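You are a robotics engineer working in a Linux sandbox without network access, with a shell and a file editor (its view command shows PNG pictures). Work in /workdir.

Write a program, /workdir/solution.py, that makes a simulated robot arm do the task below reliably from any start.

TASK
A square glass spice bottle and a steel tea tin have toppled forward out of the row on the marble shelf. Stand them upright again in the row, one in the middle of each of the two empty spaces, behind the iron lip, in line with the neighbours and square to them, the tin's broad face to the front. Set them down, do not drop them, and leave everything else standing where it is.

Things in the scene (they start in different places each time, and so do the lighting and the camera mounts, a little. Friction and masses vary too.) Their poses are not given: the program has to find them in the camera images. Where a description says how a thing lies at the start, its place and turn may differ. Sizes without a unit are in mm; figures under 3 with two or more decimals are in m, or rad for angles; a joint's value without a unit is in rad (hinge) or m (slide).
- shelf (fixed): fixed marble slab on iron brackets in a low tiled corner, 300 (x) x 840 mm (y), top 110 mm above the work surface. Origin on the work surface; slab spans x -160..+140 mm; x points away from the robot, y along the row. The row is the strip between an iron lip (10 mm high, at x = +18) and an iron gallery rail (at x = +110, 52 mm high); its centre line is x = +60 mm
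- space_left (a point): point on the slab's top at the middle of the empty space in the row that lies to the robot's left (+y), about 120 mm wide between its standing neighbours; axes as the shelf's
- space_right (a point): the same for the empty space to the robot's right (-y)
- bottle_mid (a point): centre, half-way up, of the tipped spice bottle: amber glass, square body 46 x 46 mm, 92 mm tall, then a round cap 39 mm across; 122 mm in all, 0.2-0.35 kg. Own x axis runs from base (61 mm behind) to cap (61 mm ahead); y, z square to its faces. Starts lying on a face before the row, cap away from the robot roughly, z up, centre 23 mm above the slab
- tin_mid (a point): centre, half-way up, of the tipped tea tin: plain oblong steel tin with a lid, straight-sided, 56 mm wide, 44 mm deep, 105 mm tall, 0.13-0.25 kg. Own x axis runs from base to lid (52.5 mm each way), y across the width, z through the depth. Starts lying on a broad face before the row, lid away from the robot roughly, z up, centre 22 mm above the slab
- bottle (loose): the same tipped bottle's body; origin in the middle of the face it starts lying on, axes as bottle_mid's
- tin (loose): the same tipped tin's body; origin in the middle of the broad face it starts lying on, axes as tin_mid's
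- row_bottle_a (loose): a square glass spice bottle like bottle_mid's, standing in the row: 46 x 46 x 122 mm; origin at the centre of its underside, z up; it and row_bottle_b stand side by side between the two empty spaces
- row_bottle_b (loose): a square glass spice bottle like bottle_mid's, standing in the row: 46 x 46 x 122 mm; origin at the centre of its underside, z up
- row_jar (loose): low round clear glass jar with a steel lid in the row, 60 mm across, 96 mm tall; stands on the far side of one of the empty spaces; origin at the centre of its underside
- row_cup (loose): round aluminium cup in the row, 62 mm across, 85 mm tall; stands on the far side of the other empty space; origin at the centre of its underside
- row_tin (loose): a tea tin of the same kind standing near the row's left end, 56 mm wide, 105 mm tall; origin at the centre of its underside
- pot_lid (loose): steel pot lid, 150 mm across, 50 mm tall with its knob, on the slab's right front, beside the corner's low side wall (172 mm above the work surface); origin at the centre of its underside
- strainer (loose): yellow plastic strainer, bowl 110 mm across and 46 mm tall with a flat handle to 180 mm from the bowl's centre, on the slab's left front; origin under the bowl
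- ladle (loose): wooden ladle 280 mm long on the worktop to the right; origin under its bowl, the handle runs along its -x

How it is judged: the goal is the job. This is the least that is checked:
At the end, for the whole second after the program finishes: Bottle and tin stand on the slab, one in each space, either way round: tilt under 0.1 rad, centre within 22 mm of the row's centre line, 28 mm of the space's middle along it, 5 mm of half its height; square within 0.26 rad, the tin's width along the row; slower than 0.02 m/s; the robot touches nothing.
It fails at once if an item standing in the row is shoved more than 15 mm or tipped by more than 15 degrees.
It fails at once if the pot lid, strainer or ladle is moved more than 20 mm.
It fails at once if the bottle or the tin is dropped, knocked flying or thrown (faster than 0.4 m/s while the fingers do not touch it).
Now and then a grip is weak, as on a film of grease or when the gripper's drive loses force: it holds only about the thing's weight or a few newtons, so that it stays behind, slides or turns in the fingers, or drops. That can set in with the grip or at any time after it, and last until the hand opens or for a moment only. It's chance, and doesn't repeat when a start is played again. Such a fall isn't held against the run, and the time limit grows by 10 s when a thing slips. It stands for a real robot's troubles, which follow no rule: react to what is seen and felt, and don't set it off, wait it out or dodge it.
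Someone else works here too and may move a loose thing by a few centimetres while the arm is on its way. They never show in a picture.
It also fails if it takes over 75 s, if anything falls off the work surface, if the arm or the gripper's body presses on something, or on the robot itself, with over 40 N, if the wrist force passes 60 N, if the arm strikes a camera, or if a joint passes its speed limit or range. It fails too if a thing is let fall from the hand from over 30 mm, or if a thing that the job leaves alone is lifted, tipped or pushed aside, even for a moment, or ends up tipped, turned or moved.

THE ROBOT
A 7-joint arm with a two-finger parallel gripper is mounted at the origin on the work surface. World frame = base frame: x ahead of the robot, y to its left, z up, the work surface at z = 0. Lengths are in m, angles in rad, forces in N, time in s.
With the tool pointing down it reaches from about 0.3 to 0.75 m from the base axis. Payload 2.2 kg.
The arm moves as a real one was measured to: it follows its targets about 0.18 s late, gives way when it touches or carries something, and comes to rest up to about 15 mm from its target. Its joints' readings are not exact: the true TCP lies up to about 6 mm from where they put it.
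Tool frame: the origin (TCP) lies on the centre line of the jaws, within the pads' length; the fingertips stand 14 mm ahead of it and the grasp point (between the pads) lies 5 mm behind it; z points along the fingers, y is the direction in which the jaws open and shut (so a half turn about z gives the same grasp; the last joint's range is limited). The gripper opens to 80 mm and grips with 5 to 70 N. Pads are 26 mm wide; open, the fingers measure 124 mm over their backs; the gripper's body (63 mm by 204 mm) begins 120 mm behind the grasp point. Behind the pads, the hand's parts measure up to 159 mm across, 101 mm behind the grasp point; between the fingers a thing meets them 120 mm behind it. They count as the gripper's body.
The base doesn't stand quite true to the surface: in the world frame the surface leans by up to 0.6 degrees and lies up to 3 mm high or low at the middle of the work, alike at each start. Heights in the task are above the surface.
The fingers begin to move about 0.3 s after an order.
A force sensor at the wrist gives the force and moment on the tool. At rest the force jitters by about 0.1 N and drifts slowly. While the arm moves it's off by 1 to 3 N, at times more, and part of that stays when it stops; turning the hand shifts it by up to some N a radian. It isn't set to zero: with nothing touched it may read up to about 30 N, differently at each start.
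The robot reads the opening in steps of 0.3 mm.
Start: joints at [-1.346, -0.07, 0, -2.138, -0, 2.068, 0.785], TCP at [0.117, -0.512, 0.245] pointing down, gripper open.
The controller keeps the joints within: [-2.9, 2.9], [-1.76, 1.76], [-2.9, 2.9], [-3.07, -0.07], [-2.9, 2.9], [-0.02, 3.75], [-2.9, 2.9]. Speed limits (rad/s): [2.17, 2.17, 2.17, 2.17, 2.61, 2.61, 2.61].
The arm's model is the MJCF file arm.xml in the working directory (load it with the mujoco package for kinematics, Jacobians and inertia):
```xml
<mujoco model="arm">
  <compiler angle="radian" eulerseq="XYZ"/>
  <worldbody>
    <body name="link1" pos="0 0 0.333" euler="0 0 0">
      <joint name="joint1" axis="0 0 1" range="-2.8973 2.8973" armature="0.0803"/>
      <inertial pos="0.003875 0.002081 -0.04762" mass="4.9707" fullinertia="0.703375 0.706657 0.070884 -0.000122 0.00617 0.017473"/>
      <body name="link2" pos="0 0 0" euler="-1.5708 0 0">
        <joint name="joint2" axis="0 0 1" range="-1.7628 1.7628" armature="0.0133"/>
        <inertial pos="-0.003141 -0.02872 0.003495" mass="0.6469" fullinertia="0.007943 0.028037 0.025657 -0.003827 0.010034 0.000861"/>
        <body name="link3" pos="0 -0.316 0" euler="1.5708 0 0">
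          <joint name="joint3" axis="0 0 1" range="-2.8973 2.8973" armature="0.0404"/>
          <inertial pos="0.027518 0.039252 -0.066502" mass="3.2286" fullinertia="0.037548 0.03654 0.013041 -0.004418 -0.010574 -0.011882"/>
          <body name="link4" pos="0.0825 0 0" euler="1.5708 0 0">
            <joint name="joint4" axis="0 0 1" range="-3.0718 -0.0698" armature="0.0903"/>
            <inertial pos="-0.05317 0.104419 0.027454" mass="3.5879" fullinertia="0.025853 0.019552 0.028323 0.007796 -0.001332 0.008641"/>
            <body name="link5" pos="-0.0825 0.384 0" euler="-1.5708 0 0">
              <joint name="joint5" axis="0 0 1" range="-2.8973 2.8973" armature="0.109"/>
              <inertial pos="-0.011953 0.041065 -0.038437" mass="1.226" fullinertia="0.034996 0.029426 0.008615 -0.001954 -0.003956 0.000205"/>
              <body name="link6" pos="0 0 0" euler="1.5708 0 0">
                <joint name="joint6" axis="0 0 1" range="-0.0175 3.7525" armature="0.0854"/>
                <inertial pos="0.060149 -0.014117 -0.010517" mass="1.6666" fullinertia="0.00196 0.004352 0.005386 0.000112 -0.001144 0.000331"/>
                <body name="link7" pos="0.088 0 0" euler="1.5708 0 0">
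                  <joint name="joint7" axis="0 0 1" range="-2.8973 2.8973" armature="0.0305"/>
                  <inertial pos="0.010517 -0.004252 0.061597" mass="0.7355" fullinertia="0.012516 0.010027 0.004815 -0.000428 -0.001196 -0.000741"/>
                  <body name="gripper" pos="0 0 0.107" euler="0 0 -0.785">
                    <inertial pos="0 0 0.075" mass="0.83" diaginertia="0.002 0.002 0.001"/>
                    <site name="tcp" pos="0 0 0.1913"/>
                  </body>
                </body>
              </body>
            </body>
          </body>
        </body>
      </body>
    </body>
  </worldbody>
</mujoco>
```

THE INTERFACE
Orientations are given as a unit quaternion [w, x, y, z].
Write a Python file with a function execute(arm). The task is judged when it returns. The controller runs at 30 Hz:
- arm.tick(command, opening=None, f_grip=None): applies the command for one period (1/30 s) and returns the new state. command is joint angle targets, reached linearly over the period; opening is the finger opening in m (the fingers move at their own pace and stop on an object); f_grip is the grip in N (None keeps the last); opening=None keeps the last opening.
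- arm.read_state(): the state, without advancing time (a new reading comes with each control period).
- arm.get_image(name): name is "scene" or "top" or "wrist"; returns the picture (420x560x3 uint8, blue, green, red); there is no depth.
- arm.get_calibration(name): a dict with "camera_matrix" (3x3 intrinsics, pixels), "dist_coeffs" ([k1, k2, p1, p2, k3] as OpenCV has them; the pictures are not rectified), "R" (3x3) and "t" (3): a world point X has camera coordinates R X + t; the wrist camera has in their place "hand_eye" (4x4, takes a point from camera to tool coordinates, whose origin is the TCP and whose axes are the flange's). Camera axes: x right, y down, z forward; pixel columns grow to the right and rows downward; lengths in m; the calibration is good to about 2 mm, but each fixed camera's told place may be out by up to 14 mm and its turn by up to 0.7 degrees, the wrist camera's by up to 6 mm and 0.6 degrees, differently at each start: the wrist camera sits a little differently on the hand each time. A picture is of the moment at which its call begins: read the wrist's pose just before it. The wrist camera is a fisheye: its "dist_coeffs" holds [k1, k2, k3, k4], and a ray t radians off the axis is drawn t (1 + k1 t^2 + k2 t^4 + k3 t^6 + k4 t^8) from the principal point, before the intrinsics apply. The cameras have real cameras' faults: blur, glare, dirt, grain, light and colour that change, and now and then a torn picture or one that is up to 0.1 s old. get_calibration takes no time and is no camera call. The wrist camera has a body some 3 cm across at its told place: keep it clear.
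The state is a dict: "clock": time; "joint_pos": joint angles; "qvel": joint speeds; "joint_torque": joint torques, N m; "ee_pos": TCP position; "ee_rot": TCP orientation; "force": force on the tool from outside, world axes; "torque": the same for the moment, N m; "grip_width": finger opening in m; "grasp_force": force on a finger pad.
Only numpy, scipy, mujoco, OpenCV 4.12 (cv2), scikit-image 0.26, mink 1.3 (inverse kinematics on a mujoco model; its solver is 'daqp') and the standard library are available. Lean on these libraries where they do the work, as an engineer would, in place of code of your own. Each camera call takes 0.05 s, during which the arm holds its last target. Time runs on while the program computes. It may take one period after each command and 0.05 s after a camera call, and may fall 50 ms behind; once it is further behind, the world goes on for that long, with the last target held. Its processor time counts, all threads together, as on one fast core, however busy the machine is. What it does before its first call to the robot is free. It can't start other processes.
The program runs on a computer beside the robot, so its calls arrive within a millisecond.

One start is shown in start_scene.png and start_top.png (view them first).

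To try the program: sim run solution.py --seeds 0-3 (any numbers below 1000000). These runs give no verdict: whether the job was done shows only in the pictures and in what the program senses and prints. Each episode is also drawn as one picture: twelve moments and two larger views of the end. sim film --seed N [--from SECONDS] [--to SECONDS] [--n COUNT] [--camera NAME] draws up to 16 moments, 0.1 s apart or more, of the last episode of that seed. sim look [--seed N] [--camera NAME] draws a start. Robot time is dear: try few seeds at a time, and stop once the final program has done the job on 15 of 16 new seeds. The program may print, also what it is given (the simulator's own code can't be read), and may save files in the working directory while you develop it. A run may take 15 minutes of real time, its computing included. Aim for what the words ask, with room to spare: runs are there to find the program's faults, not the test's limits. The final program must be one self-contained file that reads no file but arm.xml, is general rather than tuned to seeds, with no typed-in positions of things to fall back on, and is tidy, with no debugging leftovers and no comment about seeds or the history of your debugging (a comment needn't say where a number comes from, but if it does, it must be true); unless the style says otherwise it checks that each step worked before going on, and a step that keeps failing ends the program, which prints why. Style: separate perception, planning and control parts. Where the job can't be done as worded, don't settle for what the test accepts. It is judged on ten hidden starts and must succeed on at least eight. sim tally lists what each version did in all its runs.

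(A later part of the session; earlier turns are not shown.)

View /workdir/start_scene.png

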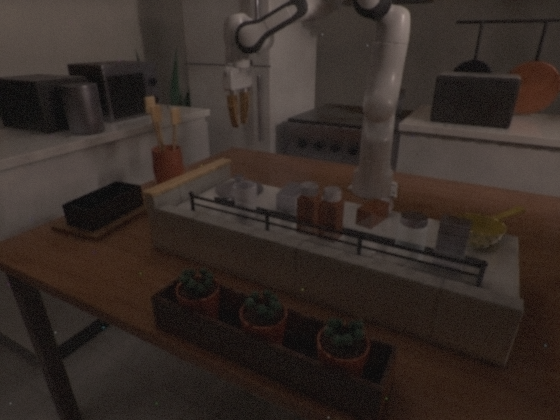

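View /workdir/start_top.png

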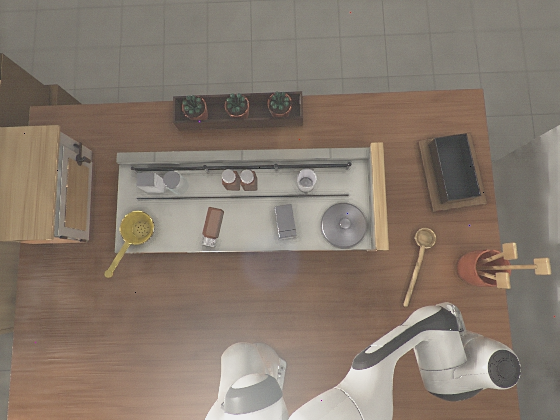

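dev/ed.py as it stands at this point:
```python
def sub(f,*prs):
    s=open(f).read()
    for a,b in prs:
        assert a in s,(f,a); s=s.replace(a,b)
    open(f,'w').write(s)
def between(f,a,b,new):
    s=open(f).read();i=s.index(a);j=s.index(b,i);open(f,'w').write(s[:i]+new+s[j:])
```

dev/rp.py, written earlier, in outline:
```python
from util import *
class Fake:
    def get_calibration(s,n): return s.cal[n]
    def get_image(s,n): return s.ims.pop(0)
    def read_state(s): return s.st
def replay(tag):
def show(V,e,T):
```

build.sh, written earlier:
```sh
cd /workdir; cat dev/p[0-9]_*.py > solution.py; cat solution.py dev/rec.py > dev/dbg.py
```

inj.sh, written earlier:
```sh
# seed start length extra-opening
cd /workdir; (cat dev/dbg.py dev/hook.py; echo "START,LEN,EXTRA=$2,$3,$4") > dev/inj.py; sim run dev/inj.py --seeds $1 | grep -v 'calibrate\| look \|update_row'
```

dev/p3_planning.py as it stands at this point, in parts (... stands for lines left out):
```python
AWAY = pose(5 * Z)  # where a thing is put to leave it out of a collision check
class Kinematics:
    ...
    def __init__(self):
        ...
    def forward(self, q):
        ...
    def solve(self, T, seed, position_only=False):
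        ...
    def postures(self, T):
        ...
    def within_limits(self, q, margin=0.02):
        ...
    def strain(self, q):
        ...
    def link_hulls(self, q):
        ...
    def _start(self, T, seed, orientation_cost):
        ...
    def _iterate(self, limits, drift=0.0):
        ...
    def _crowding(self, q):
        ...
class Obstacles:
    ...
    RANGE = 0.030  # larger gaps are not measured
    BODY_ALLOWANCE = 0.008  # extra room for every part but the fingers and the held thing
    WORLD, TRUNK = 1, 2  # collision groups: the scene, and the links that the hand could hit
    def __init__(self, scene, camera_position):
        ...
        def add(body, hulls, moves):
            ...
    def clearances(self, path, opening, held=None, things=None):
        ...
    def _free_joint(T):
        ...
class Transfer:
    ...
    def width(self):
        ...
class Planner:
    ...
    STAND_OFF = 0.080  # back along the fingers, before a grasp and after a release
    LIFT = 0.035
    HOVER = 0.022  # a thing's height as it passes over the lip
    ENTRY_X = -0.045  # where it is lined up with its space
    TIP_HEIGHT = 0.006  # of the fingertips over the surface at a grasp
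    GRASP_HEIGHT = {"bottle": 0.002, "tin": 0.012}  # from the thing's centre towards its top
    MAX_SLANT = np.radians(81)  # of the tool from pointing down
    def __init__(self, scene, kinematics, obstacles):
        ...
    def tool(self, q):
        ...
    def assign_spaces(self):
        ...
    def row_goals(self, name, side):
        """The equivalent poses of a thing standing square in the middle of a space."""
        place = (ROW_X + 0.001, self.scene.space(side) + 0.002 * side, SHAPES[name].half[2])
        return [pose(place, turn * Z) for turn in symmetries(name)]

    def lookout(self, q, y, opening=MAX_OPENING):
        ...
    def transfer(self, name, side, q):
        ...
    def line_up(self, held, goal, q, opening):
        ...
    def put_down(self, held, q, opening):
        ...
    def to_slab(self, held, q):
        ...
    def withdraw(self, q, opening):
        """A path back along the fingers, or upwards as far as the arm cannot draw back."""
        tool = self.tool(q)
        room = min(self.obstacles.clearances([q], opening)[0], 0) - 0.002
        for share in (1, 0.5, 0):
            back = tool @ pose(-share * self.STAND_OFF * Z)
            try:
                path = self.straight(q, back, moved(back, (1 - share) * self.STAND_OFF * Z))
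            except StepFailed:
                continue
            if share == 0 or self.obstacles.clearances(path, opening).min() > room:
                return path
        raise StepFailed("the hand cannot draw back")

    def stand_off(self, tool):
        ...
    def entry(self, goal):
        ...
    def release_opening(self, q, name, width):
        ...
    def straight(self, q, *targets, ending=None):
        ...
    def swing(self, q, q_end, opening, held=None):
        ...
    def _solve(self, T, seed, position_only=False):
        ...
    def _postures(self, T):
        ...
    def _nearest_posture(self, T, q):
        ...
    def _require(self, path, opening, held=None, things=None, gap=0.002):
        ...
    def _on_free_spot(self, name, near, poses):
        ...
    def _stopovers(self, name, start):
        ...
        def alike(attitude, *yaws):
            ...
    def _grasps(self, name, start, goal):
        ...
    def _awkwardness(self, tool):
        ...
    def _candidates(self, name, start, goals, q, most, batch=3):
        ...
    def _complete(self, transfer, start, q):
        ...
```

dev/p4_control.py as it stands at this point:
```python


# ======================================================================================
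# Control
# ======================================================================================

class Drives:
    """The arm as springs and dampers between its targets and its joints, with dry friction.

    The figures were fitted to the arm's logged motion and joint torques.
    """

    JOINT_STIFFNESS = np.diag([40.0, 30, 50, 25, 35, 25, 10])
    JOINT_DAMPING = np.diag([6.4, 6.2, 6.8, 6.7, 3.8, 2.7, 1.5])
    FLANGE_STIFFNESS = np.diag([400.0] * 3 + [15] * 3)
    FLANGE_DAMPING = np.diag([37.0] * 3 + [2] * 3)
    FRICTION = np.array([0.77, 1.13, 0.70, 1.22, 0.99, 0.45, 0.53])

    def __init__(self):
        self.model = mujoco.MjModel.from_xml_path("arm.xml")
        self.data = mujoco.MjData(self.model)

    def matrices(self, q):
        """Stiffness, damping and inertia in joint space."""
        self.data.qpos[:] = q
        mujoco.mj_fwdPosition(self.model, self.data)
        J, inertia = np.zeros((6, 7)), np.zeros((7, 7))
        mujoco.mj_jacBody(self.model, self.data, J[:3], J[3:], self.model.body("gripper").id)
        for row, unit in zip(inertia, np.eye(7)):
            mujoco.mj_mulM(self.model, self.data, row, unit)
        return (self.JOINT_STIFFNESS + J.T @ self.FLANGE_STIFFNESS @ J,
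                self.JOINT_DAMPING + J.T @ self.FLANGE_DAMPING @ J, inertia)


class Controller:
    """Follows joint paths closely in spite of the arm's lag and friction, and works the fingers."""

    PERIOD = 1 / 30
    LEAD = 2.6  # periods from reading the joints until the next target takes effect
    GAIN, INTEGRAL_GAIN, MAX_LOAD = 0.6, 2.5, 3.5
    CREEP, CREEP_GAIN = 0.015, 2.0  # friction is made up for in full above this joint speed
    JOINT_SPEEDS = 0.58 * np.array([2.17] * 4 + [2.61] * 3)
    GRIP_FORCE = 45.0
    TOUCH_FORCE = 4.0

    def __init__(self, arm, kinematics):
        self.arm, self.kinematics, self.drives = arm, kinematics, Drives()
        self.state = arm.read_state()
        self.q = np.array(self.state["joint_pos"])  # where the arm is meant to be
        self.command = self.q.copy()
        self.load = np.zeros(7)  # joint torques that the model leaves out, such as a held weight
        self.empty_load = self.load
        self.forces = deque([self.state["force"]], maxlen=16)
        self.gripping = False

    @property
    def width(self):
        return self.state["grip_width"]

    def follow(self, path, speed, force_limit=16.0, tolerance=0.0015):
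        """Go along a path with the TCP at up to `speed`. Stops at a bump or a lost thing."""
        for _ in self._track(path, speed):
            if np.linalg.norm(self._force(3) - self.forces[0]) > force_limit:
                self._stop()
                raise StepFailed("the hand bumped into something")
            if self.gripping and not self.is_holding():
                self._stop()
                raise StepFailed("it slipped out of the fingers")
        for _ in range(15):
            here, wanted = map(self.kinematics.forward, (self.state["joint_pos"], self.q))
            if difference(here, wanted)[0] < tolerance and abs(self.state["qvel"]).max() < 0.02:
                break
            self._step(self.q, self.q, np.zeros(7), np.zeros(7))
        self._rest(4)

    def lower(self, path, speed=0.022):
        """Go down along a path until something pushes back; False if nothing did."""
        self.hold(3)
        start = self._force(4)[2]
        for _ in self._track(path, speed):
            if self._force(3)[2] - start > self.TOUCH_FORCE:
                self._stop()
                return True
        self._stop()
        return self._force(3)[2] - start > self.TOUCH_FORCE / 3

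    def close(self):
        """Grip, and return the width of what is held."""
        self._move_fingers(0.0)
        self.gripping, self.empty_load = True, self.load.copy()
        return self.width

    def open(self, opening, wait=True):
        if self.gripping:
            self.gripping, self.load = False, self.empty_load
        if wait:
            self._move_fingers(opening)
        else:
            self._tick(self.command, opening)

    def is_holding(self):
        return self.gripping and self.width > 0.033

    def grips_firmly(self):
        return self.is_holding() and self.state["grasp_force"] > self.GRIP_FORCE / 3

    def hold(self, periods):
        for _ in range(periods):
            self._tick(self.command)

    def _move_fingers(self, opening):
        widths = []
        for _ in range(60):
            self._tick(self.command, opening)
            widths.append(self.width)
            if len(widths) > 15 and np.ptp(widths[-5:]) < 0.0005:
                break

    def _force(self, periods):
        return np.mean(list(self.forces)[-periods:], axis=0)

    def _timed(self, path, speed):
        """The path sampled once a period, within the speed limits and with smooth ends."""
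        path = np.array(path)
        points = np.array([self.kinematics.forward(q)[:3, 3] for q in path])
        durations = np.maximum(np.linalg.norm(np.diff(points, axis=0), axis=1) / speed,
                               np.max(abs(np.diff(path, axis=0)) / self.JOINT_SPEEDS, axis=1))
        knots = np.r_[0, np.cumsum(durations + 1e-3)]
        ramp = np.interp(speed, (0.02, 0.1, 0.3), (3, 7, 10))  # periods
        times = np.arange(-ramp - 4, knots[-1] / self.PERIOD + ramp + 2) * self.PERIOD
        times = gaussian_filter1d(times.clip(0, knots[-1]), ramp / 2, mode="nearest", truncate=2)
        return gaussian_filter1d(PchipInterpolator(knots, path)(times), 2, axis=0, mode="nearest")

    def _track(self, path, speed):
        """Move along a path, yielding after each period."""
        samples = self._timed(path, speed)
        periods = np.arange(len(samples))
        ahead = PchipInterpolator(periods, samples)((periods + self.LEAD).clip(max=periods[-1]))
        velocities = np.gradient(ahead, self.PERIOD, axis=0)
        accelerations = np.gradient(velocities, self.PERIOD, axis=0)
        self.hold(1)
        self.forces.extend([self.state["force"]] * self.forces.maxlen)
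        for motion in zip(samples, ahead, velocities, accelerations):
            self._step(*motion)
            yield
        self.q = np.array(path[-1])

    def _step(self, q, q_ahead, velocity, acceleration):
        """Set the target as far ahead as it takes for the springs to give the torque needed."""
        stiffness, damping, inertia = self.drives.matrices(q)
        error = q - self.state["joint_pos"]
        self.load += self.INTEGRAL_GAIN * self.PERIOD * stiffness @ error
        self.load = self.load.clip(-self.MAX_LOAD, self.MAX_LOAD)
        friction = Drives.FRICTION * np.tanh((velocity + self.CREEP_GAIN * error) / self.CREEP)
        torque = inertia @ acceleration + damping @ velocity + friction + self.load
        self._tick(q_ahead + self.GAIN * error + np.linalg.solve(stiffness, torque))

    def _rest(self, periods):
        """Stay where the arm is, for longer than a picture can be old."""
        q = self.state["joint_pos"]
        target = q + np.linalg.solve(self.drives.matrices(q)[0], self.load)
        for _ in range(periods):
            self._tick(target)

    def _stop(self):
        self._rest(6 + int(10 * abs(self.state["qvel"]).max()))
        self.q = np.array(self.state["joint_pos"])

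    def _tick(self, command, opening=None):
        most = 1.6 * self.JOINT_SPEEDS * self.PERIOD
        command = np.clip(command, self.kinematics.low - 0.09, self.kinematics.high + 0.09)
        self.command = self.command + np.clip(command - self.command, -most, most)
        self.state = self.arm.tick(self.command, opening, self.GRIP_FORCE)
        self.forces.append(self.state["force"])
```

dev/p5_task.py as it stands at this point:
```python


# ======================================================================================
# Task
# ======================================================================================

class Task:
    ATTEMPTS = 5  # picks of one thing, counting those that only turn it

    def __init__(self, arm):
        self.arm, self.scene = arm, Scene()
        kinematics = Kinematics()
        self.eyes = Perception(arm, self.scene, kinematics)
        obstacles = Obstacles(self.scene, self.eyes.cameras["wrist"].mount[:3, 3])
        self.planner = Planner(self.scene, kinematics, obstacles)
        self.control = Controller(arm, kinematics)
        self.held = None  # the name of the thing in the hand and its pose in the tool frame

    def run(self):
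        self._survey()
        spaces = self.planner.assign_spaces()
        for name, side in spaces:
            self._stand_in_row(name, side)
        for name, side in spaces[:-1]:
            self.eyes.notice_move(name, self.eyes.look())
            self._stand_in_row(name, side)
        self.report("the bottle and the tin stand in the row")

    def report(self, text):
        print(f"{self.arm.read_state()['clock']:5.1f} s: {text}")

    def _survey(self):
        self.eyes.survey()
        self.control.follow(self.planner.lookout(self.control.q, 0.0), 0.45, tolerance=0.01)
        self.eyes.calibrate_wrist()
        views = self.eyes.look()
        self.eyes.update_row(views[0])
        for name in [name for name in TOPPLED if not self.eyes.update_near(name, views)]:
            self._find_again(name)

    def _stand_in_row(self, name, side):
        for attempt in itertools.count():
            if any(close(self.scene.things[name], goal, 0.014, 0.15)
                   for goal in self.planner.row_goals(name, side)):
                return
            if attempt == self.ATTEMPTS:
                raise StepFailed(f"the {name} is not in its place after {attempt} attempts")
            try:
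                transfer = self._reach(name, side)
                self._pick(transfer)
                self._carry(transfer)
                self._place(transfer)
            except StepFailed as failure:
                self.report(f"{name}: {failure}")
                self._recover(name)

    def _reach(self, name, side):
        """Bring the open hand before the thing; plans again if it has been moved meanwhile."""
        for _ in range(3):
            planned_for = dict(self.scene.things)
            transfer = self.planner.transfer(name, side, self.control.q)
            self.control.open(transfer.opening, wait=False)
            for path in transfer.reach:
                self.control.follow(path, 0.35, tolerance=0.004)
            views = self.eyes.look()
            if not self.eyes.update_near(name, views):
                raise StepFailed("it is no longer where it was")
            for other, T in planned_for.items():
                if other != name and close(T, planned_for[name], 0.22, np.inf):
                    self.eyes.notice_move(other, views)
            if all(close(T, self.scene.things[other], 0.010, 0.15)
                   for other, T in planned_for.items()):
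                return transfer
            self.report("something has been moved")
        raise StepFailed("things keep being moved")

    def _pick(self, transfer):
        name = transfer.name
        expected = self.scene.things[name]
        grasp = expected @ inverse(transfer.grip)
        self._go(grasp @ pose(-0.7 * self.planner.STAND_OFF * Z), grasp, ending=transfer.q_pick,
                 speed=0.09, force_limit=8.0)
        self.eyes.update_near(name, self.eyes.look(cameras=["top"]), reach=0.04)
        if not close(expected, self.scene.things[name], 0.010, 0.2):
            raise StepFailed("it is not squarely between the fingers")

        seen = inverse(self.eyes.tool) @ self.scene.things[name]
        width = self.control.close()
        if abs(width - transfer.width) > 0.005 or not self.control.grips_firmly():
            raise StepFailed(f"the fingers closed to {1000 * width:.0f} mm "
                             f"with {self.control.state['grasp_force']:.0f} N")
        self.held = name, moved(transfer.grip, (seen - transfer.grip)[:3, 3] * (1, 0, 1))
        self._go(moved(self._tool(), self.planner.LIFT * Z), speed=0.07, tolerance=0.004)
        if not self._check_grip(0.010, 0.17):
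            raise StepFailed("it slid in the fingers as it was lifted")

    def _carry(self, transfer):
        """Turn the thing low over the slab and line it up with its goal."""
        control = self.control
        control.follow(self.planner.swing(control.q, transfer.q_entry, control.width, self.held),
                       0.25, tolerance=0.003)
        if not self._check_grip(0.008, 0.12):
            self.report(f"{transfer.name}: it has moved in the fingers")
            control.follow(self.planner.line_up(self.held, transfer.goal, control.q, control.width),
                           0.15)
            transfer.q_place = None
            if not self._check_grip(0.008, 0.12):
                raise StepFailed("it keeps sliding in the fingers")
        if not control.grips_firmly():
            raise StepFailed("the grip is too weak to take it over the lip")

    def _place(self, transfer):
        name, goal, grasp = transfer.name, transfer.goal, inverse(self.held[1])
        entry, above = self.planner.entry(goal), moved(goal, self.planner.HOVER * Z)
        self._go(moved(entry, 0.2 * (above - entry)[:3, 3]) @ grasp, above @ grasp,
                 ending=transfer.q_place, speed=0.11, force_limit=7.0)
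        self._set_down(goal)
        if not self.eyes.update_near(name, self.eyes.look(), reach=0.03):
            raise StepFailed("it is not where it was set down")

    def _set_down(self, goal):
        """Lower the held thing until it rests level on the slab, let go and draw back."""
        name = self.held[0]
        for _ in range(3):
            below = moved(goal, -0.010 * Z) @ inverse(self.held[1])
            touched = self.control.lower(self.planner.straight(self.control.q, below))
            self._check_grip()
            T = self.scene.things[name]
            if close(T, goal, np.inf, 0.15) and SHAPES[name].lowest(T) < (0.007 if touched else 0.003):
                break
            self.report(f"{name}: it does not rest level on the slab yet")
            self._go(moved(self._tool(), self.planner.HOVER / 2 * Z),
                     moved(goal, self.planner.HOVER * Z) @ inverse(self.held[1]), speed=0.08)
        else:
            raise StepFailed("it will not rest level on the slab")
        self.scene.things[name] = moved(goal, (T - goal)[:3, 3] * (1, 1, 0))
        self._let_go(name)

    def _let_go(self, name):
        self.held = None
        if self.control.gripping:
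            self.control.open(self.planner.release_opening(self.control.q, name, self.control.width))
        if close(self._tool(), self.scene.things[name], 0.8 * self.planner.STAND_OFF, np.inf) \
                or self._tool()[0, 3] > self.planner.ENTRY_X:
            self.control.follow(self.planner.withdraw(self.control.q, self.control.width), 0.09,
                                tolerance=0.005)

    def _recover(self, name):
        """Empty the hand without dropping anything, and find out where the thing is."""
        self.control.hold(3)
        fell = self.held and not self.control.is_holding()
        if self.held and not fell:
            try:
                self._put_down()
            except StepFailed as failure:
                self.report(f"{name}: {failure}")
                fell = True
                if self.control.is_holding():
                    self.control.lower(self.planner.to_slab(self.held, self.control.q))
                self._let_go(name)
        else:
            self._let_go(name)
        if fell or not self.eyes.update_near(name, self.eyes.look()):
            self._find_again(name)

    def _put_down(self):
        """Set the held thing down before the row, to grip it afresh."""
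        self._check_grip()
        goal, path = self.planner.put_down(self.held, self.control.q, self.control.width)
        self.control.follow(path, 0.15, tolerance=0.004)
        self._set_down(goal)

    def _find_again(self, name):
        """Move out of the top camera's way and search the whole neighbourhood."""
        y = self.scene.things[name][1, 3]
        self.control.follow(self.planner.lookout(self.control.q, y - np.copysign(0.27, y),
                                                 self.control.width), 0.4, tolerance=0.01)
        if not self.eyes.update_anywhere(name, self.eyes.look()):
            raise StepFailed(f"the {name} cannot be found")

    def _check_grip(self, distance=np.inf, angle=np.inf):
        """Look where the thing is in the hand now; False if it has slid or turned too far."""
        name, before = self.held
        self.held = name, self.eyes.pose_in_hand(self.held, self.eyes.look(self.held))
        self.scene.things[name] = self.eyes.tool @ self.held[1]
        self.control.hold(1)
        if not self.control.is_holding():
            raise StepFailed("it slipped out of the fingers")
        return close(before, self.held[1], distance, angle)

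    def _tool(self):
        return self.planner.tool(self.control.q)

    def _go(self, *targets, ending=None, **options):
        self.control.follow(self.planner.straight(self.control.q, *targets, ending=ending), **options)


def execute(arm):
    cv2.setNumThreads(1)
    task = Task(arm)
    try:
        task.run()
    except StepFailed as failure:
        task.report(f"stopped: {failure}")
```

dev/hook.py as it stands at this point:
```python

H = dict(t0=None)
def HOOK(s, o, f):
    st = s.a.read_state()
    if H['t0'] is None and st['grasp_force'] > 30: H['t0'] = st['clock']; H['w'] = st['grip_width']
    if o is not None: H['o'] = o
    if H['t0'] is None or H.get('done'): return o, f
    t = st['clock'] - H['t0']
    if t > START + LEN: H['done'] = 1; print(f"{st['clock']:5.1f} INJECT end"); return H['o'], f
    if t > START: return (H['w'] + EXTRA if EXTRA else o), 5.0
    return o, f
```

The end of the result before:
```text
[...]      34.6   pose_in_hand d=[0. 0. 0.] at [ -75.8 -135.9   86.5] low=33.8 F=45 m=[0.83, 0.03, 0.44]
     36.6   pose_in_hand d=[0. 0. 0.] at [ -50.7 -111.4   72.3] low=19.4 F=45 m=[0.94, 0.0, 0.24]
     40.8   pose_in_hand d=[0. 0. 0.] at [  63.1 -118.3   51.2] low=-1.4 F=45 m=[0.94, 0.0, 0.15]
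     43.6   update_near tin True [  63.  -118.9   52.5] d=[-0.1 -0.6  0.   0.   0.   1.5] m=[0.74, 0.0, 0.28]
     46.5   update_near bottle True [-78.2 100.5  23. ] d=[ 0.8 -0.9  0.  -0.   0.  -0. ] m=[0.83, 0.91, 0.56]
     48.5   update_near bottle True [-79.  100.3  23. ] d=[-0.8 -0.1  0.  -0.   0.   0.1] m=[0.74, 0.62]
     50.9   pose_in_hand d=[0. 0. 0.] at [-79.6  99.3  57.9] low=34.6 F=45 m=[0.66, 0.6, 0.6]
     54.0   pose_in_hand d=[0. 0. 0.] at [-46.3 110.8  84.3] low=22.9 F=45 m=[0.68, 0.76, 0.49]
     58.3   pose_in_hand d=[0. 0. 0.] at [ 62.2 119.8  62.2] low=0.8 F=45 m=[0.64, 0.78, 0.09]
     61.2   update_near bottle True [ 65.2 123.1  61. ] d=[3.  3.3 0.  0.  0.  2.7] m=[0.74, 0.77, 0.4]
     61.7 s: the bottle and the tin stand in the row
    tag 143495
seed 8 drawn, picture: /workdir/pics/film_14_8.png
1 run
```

```bash
cd /workdir; python3 - <<'E'
import sys;sys.path.insert(0,'dev')
from ed import *
sub('dev/p3_planning.py',("(ROW_X + 0.001, self.scene.space(side) + 0.002 * side,","(ROW_X, self.scene.space(side),"),
('''        raise StepFailed("the hand cannot draw back")
''','''        return self.straight(q, self.tool(self._solve(moved(tool, self.STAND_OFF * Z), q, True)))
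'''))
sub('dev/p4_control.py',('''a lost thing."""
''','''a slip."""
        width = self.width
'''),("if self.gripping and not self.is_holding():","if self.gripping and abs(self.width - width) > 0.004:"),('"it slipped out of the fingers"','"it slipped in the fingers"'),
("self.gripping and self.width > 0.033",'self.gripping and self.width > 0.033 and self.state["grasp_force"] > 0.2'))
sub('dev/p5_task.py',("        self.control.hold(3)\n        fell","        self.control.hold(8)  # the fingers close up if the thing has gone\n        fell"))
sub('dev/hook.py',("if t > START + LEN:","if t > START + LEN or (t > START and o):"))
E
sh dev/build.sh; sh dev/inj.sh 9 0.35 3 0.008; sh dev/inj.sh 10 2.75 3 0.012;  sh dev/inj.sh 11 5.7 3 0.012
```

```text
seed 9: ran (54.88 s, 2.85 s of it while the program computed)
  peaks (forces smoothed over 0.04 s; joint_speed as a share of its limit): {'wrist_N': 3.35, 'joint_speed': 0.58}
  printed:
      4.6   update_near bottle True [-86.8 131.1  23. ] d=[-2.7 -0.5  0.   0.   0.  -0. ] m=[0.78, 0.0, 0.57]
      4.6   update_near tin True [ -98.4 -119.    22. ] d=[-0.6 -0.4  0.  -0.   0.  -0. ] m=[0.86, 0.71, 0.25]
      7.1   update_near tin True [ -98.7 -119.6   22. ] d=[-0.3 -0.5  0.  -0.   0.  -1.1] m=[0.75, 0.67, 0.24]
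      9.1   update_near tin True [ -99.4 -118.7   22. ] d=[-0.7  0.9  0.   0.  -0.  -0.1] m=[0.78, 0.79]
     10.6 s: tin: it slipped in the fingers
     10.9 INJECT end
     15.7   update_anywhere tin True [-101.1 -122.    22. ] d=[-1.7 -3.3  0.  -0.   0.   1.6] m=[0.79, 0.65, 0.28]
     19.1   update_near tin True [-100.4 -122.4   22. ] d=[ 0.7 -0.4  0.   0.  -0.  -0.6] m=[0.7, 0.63, 0.22]
     21.1   update_near tin True [-101.3 -121.2   22. ] d=[-0.9  1.2  0.   0.   0.   0.5] m=[0.78, 0.77]
     23.5   pose_in_hand d=[0. 0. 0.] at [-102.1 -122.4   57.3] low=34.9 F=45 m=[0.77, 0.59, 0.33]
     26.2   pose_in_hand d=[0. 0. 0.] at [ -45.2 -118.5   71.2] low=18.2 F=45 m=[0.81, 0.39, 0.22]
     30.4   pose_in_hand d=[0. 0. 0.] at [  62.4 -114.4   54. ] low=1.1 F=45 m=[0.79, 0.45, 0.34]
     33.2   update_near tin True [  65.3 -114.7   52.5] d=[ 2.8 -0.2  0.   0.   0.   2. ] m=[0.73, 0.54, 0.41]
     37.0   update_near bottle True [-85.5 130.2  23. ] d=[ 1.3 -1.   0.   0.   0.   0.5] m=[0.6, 0.81, 0.56]
     39.0   update_near bottle True [-86.  130.1  23. ] d=[-0.5 -0.1  0.  -0.  -0.  -0.7] m=[0.65, 0.92]
     41.5   pose_in_hand d=[0. 0. 0.] at [-86.7 130.7  59.3] low=36.0 F=45 m=[0.53, 0.66, 0.42]
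     45.5   pose_in_hand d=[0. 0. 0.] at [-45.6 114.8  86.5] low=25.2 F=45 m=[0.58, 0.52, 0.47]
     49.7   pose_in_hand d=[0. 0. 0.] at [ 61.9 118.3  61.9] low=0.6 F=45 m=[0.64, 0.5, 0.24]
     52.7   update_near bottle True [ 64.3 121.7  61. ] d=[2.4 3.4 0.  0.  0.  5.3] m=[0.53, 0.67, 0.51]
     53.2 s: the bottle and the tin stand in the row
    tag 92383
seed 9 drawn, picture: /workdir/pics/film_15_9.png
1 run
seed 10: ran (76.11 s, 3.29 s of it while the program computed)
  peaks (forces smoothed over 0.04 s; joint_speed as a share of its limit): {'wrist_N': 3.59, 'joint_speed': 0.58}
  printed:
      4.6   update_near bottle True [-77.7 -78.5  23. ] d=[-1.6 -0.4  0.  -0.  -0.   0.5] m=[0.81, 0.41, 0.21]
      4.6   update_near tin True [-78.7 140.6  22. ] d=[-0.4  5.1  0.   0.  -0.  -3.2] m=[0.69, 0.02, 0.34]
      7.3   update_near bottle True [-77.6 -78.1  23. ] d=[ 0.1  0.4  0.  -0.   0.  -0.4] m=[0.74, 0.86, 0.19]
      9.3   update_near bottle True [-77.6 -77.7  23. ] d=[-0.   0.4  0.  -0.  -0.  -0.3] m=[0.72, 0.8]
     11.7   pose_in_hand d=[0. 0. 0.] at [-76.4 -77.8  59.1] low=36.0 F=45 m=[0.7, 0.7, 0.15]
     13.7 s: bottle: it slipped in the fingers
     14.4   pose_in_hand d=[0. 0. 0.] at [ -60.8 -101.1   88.4] low=40.7 F=0 m=[-0.02, 0.19, 0.05]
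     15.6 INJECT end
     16.3 s: bottle: it slipped in the fingers
     21.5   update_anywhere bottle True [-32.  -52.6  23. ] d=[ 28.7  48.5 -65.4 -36.5  33.  -19.8] m=[0.73, 0.81, 0.23]
     24.8   update_near bottle True [-32.8 -53.3  23. ] d=[-0.7 -0.7  0.  -0.   0.   1.1] m=[0.78, 0.0, 0.22]
     26.8   update_near bottle True [-33.  -52.8  23. ] d=[-0.3  0.4  0.   0.   0.   0. ] m=[0.74, 0.0]
     29.2   pose_in_hand d=[0. 0. 0.] at [-32.6 -50.3  57.3] low=34.0 F=45 m=[0.73, 0.0, 0.22]
     32.0   pose_in_hand d=[0. 0. 0.] at [-70.1 -50.8  42.2] low=19.0 F=45 m=[0.81, 0.39, 0.47]
     35.1   pose_in_hand d=[0. 0. 0.] at [-70.6 -50.2  22.8] low=-0.2 F=45 m=[0.81, 0.24, 0.49]
     37.9   update_near bottle True [-70.  -50.1  23. ] d=[ 0.6  0.   0.   0.  -0.   0.1] m=[0.85, 0.54, 0.32]
     40.3   update_near bottle True [-69.1 -48.1  23. ] d=[ 0.9  2.1  0.   0.   0.  -0.8] m=[0.76, 0.84, 0.31]
     42.4   update_near bottle True [-69.1 -48.5  23. ] d=[-0.  -0.4  0.   0.   0.   0.7] m=[0.86, 0.93]
     44.9   pose_in_hand d=[0. 0. 0.] at [-70.  -46.2  58.2] low=34.8 F=45 m=[0.78, 0.62, 0.48]
     48.2   pose_in_hand d=[0. 0. 0.] at [ -40.2 -122.9   81.1] low=19.8 F=45 m=[0.77, 0.54, 0.12]
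     52.3   pose_in_hand d=[0. 0. 0.] at [  60.3 -119.6   61.3] low=0.2 F=45 m=[0.83, 0.68, 0.33]
     55.2   update_near bottle True [  60.7 -119.8   61. ] d=[ 0.3 -0.2  0.   0.   0.  -0.7] m=[0.7, 0.75, 0.44]
     59.1   update_near tin True [-77.7 138.5  22. ] d=[ 1.  -2.1  0.  -0.  -0.  -1.1] m=[0.9, 0.75, 0.34]
     61.2   update_near tin True [-78.5 138.4  22. ] d=[-0.8 -0.1  0.  -0.  -0.  -0.8] m=[0.88, 0.61]
     63.6   pose_in_hand d=[0. 0. 0.] at [-77.9 138.1  56.8] low=34.8 F=45 m=[0.85, 0.63, 0.3]
     66.6   pose_in_hand d=[0. 0. 0.] at [-46.4 115.3  75.9] low=23.0 F=45 m=[0.85, 0.47, 0.25]
     70.8   pose_in_hand d=[0. 0. 0.] at [ 61.7 115.   53.8] low=1.0 F=45 m=[0.71, 0.38, 0.13]
     73.7   update_near tin True [ 62.2 117.9  52.5] d=[0.5 2.9 0.  0.  0.  1.4] m=[0.77, 0.47, 0.44]
     74.2 s: the bottle and the tin stand in the row
    tag 130029
seed 10 drawn, picture: /workdir/pics/film_16_10.png
1 run
seed 11: ran (20.67 s, 1.2 s of it while the program computed)
  peaks (forces smoothed over 0.04 s; joint_speed as a share of its limit): {'wrist_N': 3.52, 'joint_speed': 0.58}
  printed:
      4.4   update_near bottle True [-87.2 111.5  23. ] d=[-0.5 -0.6  0.  -0.  -0.   0.8] m=[0.83, 0.0, 0.56]
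      4.4   update_near tin True [-69.8 -68.   22. ] d=[-0.8  1.1  0.  -0.   0.  -0.3] m=[0.8, 0.26, 0.21]
      7.3   update_near tin True [-69.5 -70.   22. ] d=[ 0.3 -2.   0.   0.   0.  -0.9] m=[0.56, 0.69, 0.18]
      9.4   update_near tin True [-69.6 -70.8  22. ] d=[-0.1 -0.9  0.  -0.  -0.  -2.4] m=[0.6, 0.43]
     11.8   pose_in_hand d=[0. 0. 0.] at [-70.  -69.2  57.4] low=35.1 F=45 m=[0.64, 0.52, 0.09]
     15.2   pose_in_hand d=[0. 0. 0.] at [ -45.1 -128.9   70.4] low=17.3 F=45 m=[0.81, 0.48, 0.18]
     16.5 s: tin: it slipped in the fingers
     16.8 INJECT end
     19.2 s: stopped: found no clear path
    tag 93488
seed 11 drawn, picture: /workdir/pics/film_17_11.png
1 run
```

View /workdir/pics/film_17_11.png

```bash
cd /workdir; cat dev/p5_task.py; python3 - <<'E'
import pickle,numpy as np
R=pickle.load(open('data/run_132799.pkl','rb'))
print([(round(s['clock'],1),round(s['grip_width']*1000,1),round(s['grasp_force'],1)) for c,s in R['ticks'][::6] if 9.8<s['clock']<18])
R=pickle.load(open('data/run_130029.pkl','rb'))
print([(round(s['clock'],1),round(s['grip_width']*1000,1),round(s['grasp_force'],1)) for c,s in R['ticks'][::2] if 13<s['clock']<16.4])
E
```

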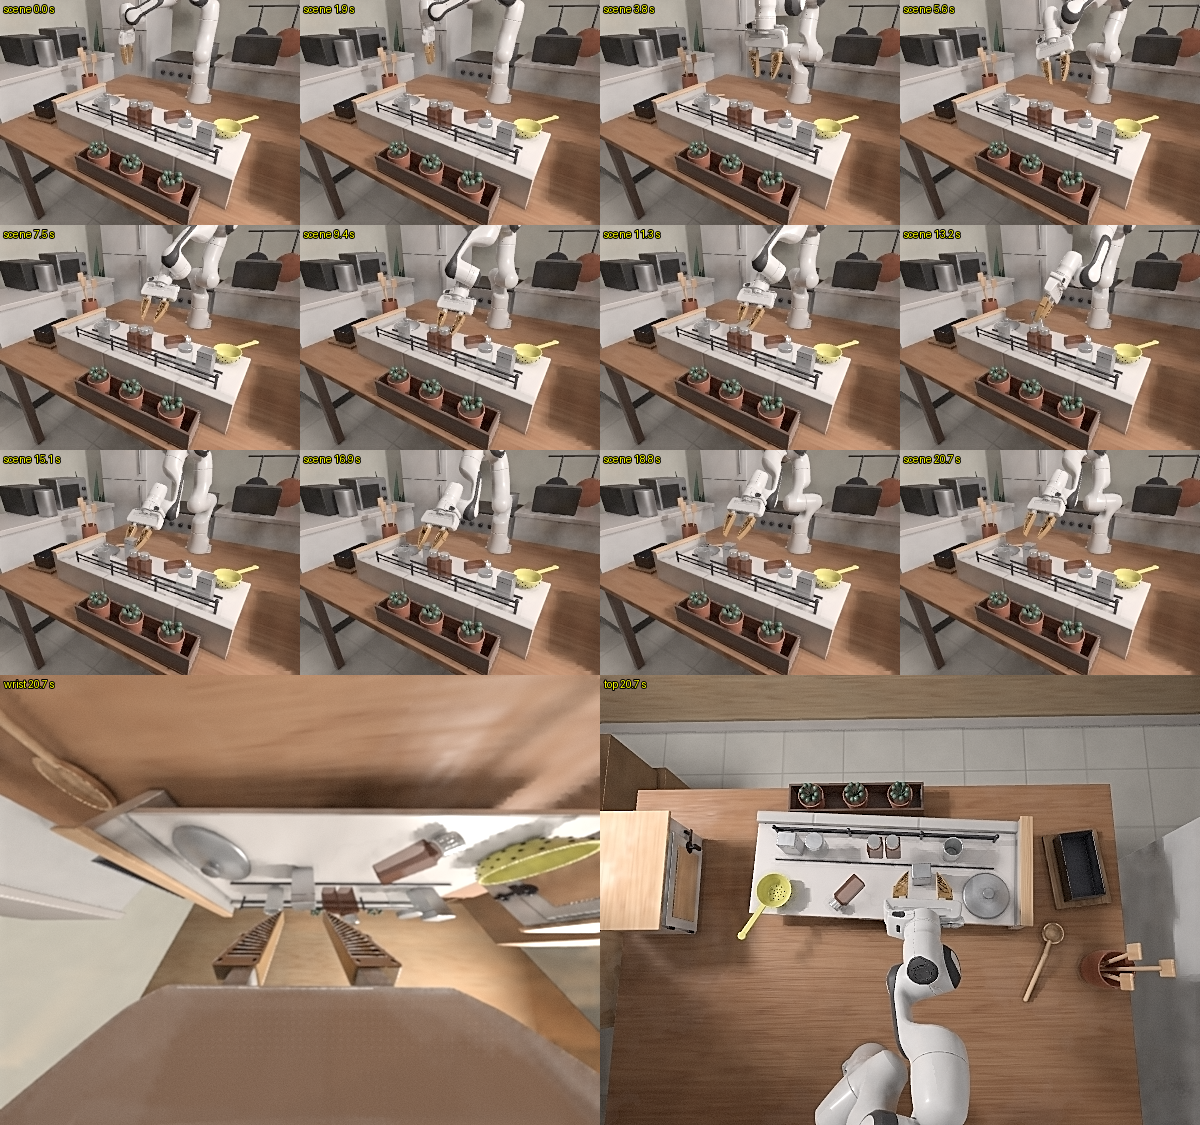

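```text


# ======================================================================================
# Task
# ======================================================================================

class Task:
    ATTEMPTS = 5  # picks of one thing, counting those that only turn it

    def __init__(self, arm):
        self.arm, self.scene = arm, Scene()
        kinematics = Kinematics()
        self.eyes = Perception(arm, self.scene, kinematics)
        obstacles = Obstacles(self.scene, self.eyes.cameras["wrist"].mount[:3, 3])
        self.planner = Planner(self.scene, kinematics, obstacles)
        self.control = Controller(arm, kinematics)
        self.held = None  # the name of the thing in the hand and its pose in the tool frame

    def run(self):
        self._survey()
        spaces = self.planner.assign_spaces()
        for name, side in spaces:
            self._stand_in_row(name, side)
        for name, side in spaces[:-1]:
            self.eyes.notice_move(name, self.eyes.look())
            self._stand_in_row(name, side)
        self.report("the bottle and the tin stand in the row")

    def report(self, text):
        print(f"{self.arm.read_state()['clock']:5.1f} s: {text}")

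    def _survey(self):
        self.eyes.survey()
        self.control.follow(self.planner.lookout(self.control.q, 0.0), 0.45, tolerance=0.01)
        self.eyes.calibrate_wrist()
        views = self.eyes.look()
        self.eyes.update_row(views[0])
        for name in [name for name in TOPPLED if not self.eyes.update_near(name, views)]:
            self._find_again(name)

    def _stand_in_row(self, name, side):
        for attempt in itertools.count():
            if any(close(self.scene.things[name], goal, 0.014, 0.15)
                   for goal in self.planner.row_goals(name, side)):
                return
            if attempt == self.ATTEMPTS:
                raise StepFailed(f"the {name} is not in its place after {attempt} attempts")
            try:
                transfer = self._reach(name, side)
                self._pick(transfer)
                self._carry(transfer)
                self._place(transfer)
            except StepFailed as failure:
                self.report(f"{name}: {failure}")
                self._recover(name)

    def _reach(self, name, side):
        """Bring the open hand before the thing; plans again if it has been moved meanwhile."""
        for _ in range(3):
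            planned_for = dict(self.scene.things)
            transfer = self.planner.transfer(name, side, self.control.q)
            self.control.open(transfer.opening, wait=False)
            for path in transfer.reach:
                self.control.follow(path, 0.35, tolerance=0.004)
            views = self.eyes.look()
            if not self.eyes.update_near(name, views):
                raise StepFailed("it is no longer where it was")
            for other, T in planned_for.items():
                if other != name and close(T, planned_for[name], 0.22, np.inf):
                    self.eyes.notice_move(other, views)
            if all(close(T, self.scene.things[other], 0.010, 0.15)
                   for other, T in planned_for.items()):
                return transfer
            self.report("something has been moved")
        raise StepFailed("things keep being moved")

    def _pick(self, transfer):
        name = transfer.name
        expected = self.scene.things[name]
        grasp = expected @ inverse(transfer.grip)
        self._go(grasp @ pose(-0.7 * self.planner.STAND_OFF * Z), grasp, ending=transfer.q_pick,
                 speed=0.09, force_limit=8.0)
        self.eyes.update_near(name, self.eyes.look(cameras=["top"]), reach=0.04)
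        if not close(expected, self.scene.things[name], 0.010, 0.2):
            raise StepFailed("it is not squarely between the fingers")

        seen = inverse(self.eyes.tool) @ self.scene.things[name]
        width = self.control.close()
        if abs(width - transfer.width) > 0.005 or not self.control.grips_firmly():
            raise StepFailed(f"the fingers closed to {1000 * width:.0f} mm "
                             f"with {self.control.state['grasp_force']:.0f} N")
        self.held = name, moved(transfer.grip, (seen - transfer.grip)[:3, 3] * (1, 0, 1))
        self._go(moved(self._tool(), self.planner.LIFT * Z), speed=0.07, tolerance=0.004)
        if not self._check_grip(0.010, 0.17):
            raise StepFailed("it slid in the fingers as it was lifted")

    def _carry(self, transfer):
        """Turn the thing low over the slab and line it up with its goal."""
        control = self.control
        control.follow(self.planner.swing(control.q, transfer.q_entry, control.width, self.held),
                       0.25, tolerance=0.003)
        if not self._check_grip(0.008, 0.12):
            self.report(f"{transfer.name}: it has moved in the fingers")
            control.follow(self.planner.line_up(self.held, transfer.goal, control.q, control.width),
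                           0.15)
            transfer.q_place = None
            if not self._check_grip(0.008, 0.12):
                raise StepFailed("it keeps sliding in the fingers")
        if not control.grips_firmly():
            raise StepFailed("the grip is too weak to take it over the lip")

    def _place(self, transfer):
        name, goal, grasp = transfer.name, transfer.goal, inverse(self.held[1])
        entry, above = self.planner.entry(goal), moved(goal, self.planner.HOVER * Z)
        self._go(moved(entry, 0.2 * (above - entry)[:3, 3]) @ grasp, above @ grasp,
                 ending=transfer.q_place, speed=0.11, force_limit=7.0)
        self._set_down(goal)
        if not self.eyes.update_near(name, self.eyes.look(), reach=0.03):
            raise StepFailed("it is not where it was set down")

    def _set_down(self, goal):
        """Lower the held thing until it rests level on the slab, let go and draw back."""
        name = self.held[0]
        for _ in range(3):
            below = moved(goal, -0.010 * Z) @ inverse(self.held[1])
            touched = self.control.lower(self.planner.straight(self.control.q, below))
            self._check_grip()
            T = self.scene.things[name]
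            if close(T, goal, np.inf, 0.15) and SHAPES[name].lowest(T) < (0.007 if touched else 0.003):
                break
            self.report(f"{name}: it does not rest level on the slab yet")
            self._go(moved(self._tool(), self.planner.HOVER / 2 * Z),
                     moved(goal, self.planner.HOVER * Z) @ inverse(self.held[1]), speed=0.08)
        else:
            raise StepFailed("it will not rest level on the slab")
        self.scene.things[name] = moved(goal, (T - goal)[:3, 3] * (1, 1, 0))
        self._let_go(name)

    def _let_go(self, name):
        self.held = None
        if self.control.gripping:
            self.control.open(self.planner.release_opening(self.control.q, name, self.control.width))
        if close(self._tool(), self.scene.things[name], 0.8 * self.planner.STAND_OFF, np.inf) \
                or self._tool()[0, 3] > self.planner.ENTRY_X:
            self.control.follow(self.planner.withdraw(self.control.q, self.control.width), 0.09,
                                tolerance=0.005)

    def _recover(self, name):
        """Empty the hand without dropping anything, and find out where the thing is."""
        self.control.hold(8)  # the fingers close up if the thing has gone
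        fell = self.held and not self.control.is_holding()
        if self.held and not fell:
            try:
                self._put_down()
            except StepFailed as failure:
                self.report(f"{name}: {failure}")
                fell = True
                if self.control.is_holding():
                    self.control.lower(self.planner.to_slab(self.held, self.control.q))
                self._let_go(name)
        else:
            self._let_go(name)
        if fell or not self.eyes.update_near(name, self.eyes.look()):
            self._find_again(name)

    def _put_down(self):
        """Set the held thing down before the row, to grip it afresh."""
        self._check_grip()
        goal, path = self.planner.put_down(self.held, self.control.q, self.control.width)
        self.control.follow(path, 0.15, tolerance=0.004)
        self._set_down(goal)

    def _find_again(self, name):
        """Move out of the top camera's way and search the whole neighbourhood."""
        y = self.scene.things[name][1, 3]
        self.control.follow(self.planner.lookout(self.control.q, y - np.copysign(0.27, y),
                                                 self.control.width), 0.4, tolerance=0.01)
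        if not self.eyes.update_anywhere(name, self.eyes.look()):
            raise StepFailed(f"the {name} cannot be found")

    def _check_grip(self, distance=np.inf, angle=np.inf):
        """Look where the thing is in the hand now; False if it has slid or turned too far."""
        name, before = self.held
        self.held = name, self.eyes.pose_in_hand(self.held, self.eyes.look(self.held))
        self.scene.things[name] = self.eyes.tool @ self.held[1]
        self.control.hold(1)
        if not self.control.is_holding():
            raise StepFailed("it slipped out of the fingers")
        return close(before, self.held[1], distance, angle)

    def _tool(self):
        return self.planner.tool(self.control.q)

    def _go(self, *targets, ending=None, **options):
        self.control.follow(self.planner.straight(self.control.q, *targets, ending=ending), **options)


def execute(arm):
    cv2.setNumThreads(1)
    task = Task(arm)
    try:
        task.run()
    except StepFailed as failure:
        task.report(f"stopped: {failure}")
[(9.8, 44.1, 45.0), (10.1, 44.1, 45.0), (10.2, 44.1, 45.0), (10.4, 44.1, 45.0), (10.7, 44.8, 24.8), (10.8, 43.8, 45.0), (11.1, 43.8, 45.0), (11.8, 43.8, 45.0), (12.0, 43.8, 45.0), (12.2, 43.8, 45.0), (12.4, 43.8, 45.0), (12.6, 43.8, 45.0), (12.8, 45.8, 5.0), (13.0, 45.8, 5.0), (13.2, 52.8, 1.5), (13.4, 54.1, 1.5), (13.6, 54.1, 0.0), (13.8, 54.1, 0.0), (14.0, 54.1, 0.0), (14.2, 45.1, 20.0), (14.4, 43.4, 44.5), (14.6, 43.4, 44.5), (14.8, 43.4, 44.5), (15.0, 43.4, 44.5), (15.7, 43.4, 44.5), (15.9, 43.4, 44.5), (16.1, 43.4, 44.5), (16.3, 43.4, 44.5), (16.5, 43.4, 44.5), (16.7, 43.4, 44.5), (17.4, 43.4, 44.5)]
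[(13.0, 49.1, 1.0), (13.1, 54.1, 1.2), (13.1, 55.8, 1.6), (13.2, 56.1, 0.5), (13.3, 56.1, 0.5), (13.3, 56.1, 0.4), (13.4, 56.1, 0.4), (13.5, 56.1, 0.4), (13.5, 56.1, 0.4), (13.6, 56.1, 0.4), (13.7, 56.1, 0.4), (13.7, 56.1, 0.4), (13.8, 56.1, 0.4), (13.9, 56.1, 0.4), (13.9, 56.1, 0.4), (14.5, 56.1, 0.4), (14.6, 56.1, 0.4), (14.7, 56.1, 0.4), (14.7, 56.1, 0.4), (14.8, 56.1, 0.2), (14.9, 56.1, 0.0), (14.9, 56.1, 0.0), (15.0, 56.1, 0.0), (15.1, 56.1, 0.0), (15.1, 56.1, 0.0), (15.2, 56.1, 0.0), (15.3, 56.1, 0.0), (15.3, 56.1, 0.0), (15.4, 56.1, 0.0), (15.5, 56.1, 0.0), (15.5, 56.1, 0.0), (15.6, 56.1, 0.0), (15.7, 56.1, 0.0), (15.7, 56.1, 0.0), (15.8, 56.1, 0.0), (15.9, 56.1, 0.0), (15.9, 56.1, 0.0), (16.0, 52.8, 0.0), (16.1, 46.8, 0.0), (16.1, 40.4, 0.0), (16.2, 33.7, 0.0), (16.3, 27.1, 0.0), (16.3, 20.4, 0.0)]
```

```bash
cd /workdir; cat > dev/t9.py <<'E'
from rp import *
R=pickle.load(open('data/run_93488.pkl','rb'))
for c,P,V in replay('93488'): pass
S=P.scene;O=Obstacles(S,P.cameras['wrist'].mount[:3,3]);PL=Planner(S,K,O);q=R['ticks'][-1][1]['joint_pos'];S.things['tin']=P.tool@c['r']
print(q,vec(PL.tool(q)),O.clearances([q],.08))
f=O.clearances
def g(*a): r=f(*a);print((r*1000).round());return r
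O.clearances=g
try: PL.lookout(q,.14)
except StepFailed as e: print(e)
E
python3 dev/t9.py
cat > dev/t10.py <<'E'
from rp import *
from multiprocessing import Pool
def one(tag):
    rng=np.random.default_rng(1);out=[]
    for c,P,V in replay(tag):
        S=P.scene
        if c['name']=='update_near' and c['state']['clock']>5:
            n=c['args'][0];T=c['after'][n];kind='near-'+('placed' if T[0,3]>.03 else 'grasp' if len(V)==2 else 'standoff')
            for k in range(3):
                a=rng.uniform(0,6.28);r=rng.uniform(.015,c['kw'].get('reach',.055));S.things[n]=moved(T,(r*np.cos(a),r*np.sin(a),0),rng.uniform(-.3,.3)*(k>0)*Z)
                ok=P.update_near(n,V,**c['kw']);out.append((kind,'unseen' if not ok else 'ok' if close(T,S.things[n],.006,.1) else 'WRONG',tag,round(c['state']['clock'],1),n,np.round(difference(T,S.things[n]),3)))
            S.things[n]=T
            if kind!='near-grasp':
                ok=P.update_anywhere(n,V);d=min((difference(T@pose(rotvec=t*Z),S.things[n]) for t in symmetries(n)),key=lambda d:d[1]);out.append(('any-'+kind,'unseen' if not ok else 'ok' if d[0]<.007 and d[1]<.14 else 'WRONG',tag,round(c['state']['clock'],1),n,np.round(d,3)))
        if c['name']=='pose_in_hand':
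            n=c['args'][0][0];G=c['r']
            for k in range(3):
                g=pose(rng.uniform(-.018,.018,3)*(1,0,1),rng.uniform(-.5,.5)*(k>0)*Y)@G
                if SHAPES[n].lowest(P.tool@g)<-.003: continue
                r=P.pose_in_hand((n,g),V);out.append(('hand','ok' if close(r,G,.009,.13) else 'MISSED' if r is g else 'WRONG',tag,round(c['state']['clock'],1),n,np.round(difference(r,G),3),np.round(difference(g,G),3)))
    return out
with Pool(4) as p: R=sum(p.map(one,'106043 111477 111430 93182 99862 92383 130029'.split()),[])
import collections;print(sorted(collections.Counter(r[:2] for r in R).items()))
for r in R:
    if r[1] not in('ok','unseen'): print(*r)
E
python3 dev/t10.py
```

```text
[-2.445  0.385  1.935 -2.592 -1.065  3.177 -1.881] [ -52.1 -122.6  145.1   -0.4  134.2   -0. ] [0.008]
[ 8. 22.]
[  8.   8.   5.   3.  -1.  -7. -13. -15.  -8.   3.  11.  13.  11.  11.  19.  22.  22.  22.  22.  22.  22.  22.  22.  22.  22.  22.]
found no clear path
[(('any-near-placed', 'WRONG'), 1), (('any-near-placed', 'ok'), 12), (('any-near-placed', 'unseen'), 1), (('any-near-standoff', 'WRONG'), 1), (('any-near-standoff', 'ok'), 17), (('any-near-standoff', 'unseen'), 2), (('hand', 'MISSED'), 19), (('hand', 'WRONG'), 25), (('hand', 'ok'), 91), (('near-grasp', 'WRONG'), 1), (('near-grasp', 'ok'), 53), (('near-placed', 'WRONG'), 3), (('near-placed', 'ok'), 39), (('near-standoff', 'ok'), 60)]
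hand MISSED 106043 12.3 tin [0.015 0.225] [0.015 0.225]
hand WRONG 106043 15.6 tin [0.008 1.421] [0.017 0.029]
any-near-placed WRONG 106043 22.5 tin [0.221 1.572]
hand WRONG 106043 31.0 bottle [0.007 0.142] [0.014 0.   ]
hand MISSED 106043 34.3 bottle [0.01  0.154] [0.01  0.154]
hand WRONG 106043 38.4 bottle [0.032 1.261] [0.017 0.124]
hand MISSED 111477 12.1 bottle [0.017 0.225] [0.017 0.225]
hand WRONG 111477 12.1 bottle [0.023 0.502] [0.011 0.47 ]
hand WRONG 111477 19.4 bottle [0.017 0.168] [0.012 0.32 ]
hand MISSED 111477 19.4 bottle [0.012 0.302] [0.012 0.302]
near-placed WRONG 111477 22.4 bottle [0.002 0.117]
hand MISSED 111477 38.9 tin [0.018 0.242] [0.018 0.242]
hand MISSED 111477 38.9 tin [0.015 0.124] [0.015 0.124]
hand WRONG 111430 14.8 tin [0.008 1.419] [0.017 0.029]
hand WRONG 111430 28.9 bottle [0.012 0.216] [0.02  0.125]
hand WRONG 111430 36.2 bottle [0.012 0.227] [0.016 0.124]
hand WRONG 93182 14.2 tin [0.011 0.617] [0.017 0.029]
hand MISSED 93182 14.2 tin [0.001 0.353] [0.001 0.353]
hand WRONG 93182 18.4 tin [0.013 0.232] [0.016 0.32 ]
hand MISSED 99862 12.6 bottle [0.014 0.   ] [0.014 0.   ]
hand MISSED 99862 12.6 bottle [0.018 0.225] [0.018 0.225]
hand WRONG 99862 30.4 bottle [0.027 0.578] [0.018 0.   ]
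hand WRONG 99862 32.2 bottle [0.015 0.063] [0.012 0.   ]
hand MISSED 99862 32.2 bottle [0.018 0.242] [0.018 0.242]
hand WRONG 99862 32.2 bottle [0.014 0.372] [0.016 0.124]
hand WRONG 99862 36.5 bottle [0.005 1.495] [0.013 0.052]
hand WRONG 99862 36.5 bottle [0.023 0.451] [0.012 0.216]
near-placed WRONG 99862 39.4 bottle [0.002 0.113]
hand MISSED 99862 46.7 tin [0.004 0.194] [0.004 0.194]
hand MISSED 99862 54.2 tin [0.027 0.238] [0.027 0.238]
hand WRONG 92383 30.4 tin [0.024 0.138] [0.017 0.018]
hand WRONG 92383 41.5 bottle [0.011 0.222] [0.008 0.   ]
hand WRONG 92383 41.5 bottle [0.006 0.136] [0.007 0.044]
hand MISSED 92383 45.5 bottle [0.013 0.226] [0.013 0.226]
hand WRONG 130029 11.7 bottle [0.011 0.15 ] [0.014 0.   ]
hand MISSED 130029 11.7 bottle [0.016 0.225] [0.016 0.225]
hand WRONG 130029 11.7 bottle [0.003 0.144] [0.013 0.47 ]
hand MISSED 130029 14.4 bottle [0.017 0.029] [0.017 0.029]
hand MISSED 130029 14.4 bottle [0.005 0.353] [0.005 0.353]
any-near-standoff WRONG 130029 24.8 bottle [0.343 2.828]
near-grasp WRONG 130029 26.8 bottle [0.028 0.12 ]
hand WRONG 130029 29.2 bottle [0.027 0.337] [0.016 0.139]
hand MISSED 130029 29.2 bottle [0.017 0.018] [0.017 0.018]
hand WRONG 130029 44.9 bottle [0.006 0.166] [0.013 0.187]
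hand WRONG 130029 44.9 bottle [0.011 0.264] [0.011 0.291]
hand WRONG 130029 48.2 bottle [0.022 0.307] [0.018 0.   ]
hand WRONG 130029 48.2 bottle [0.022 0.319] [0.001 0.287]
near-placed WRONG 130029 55.2 bottle [0.001 0.116]
hand MISSED 130029 63.6 tin [0.014 0.261] [0.014 0.261]
hand MISSED 130029 70.8 tin [0.016 0.313] [0.016 0.313]
```

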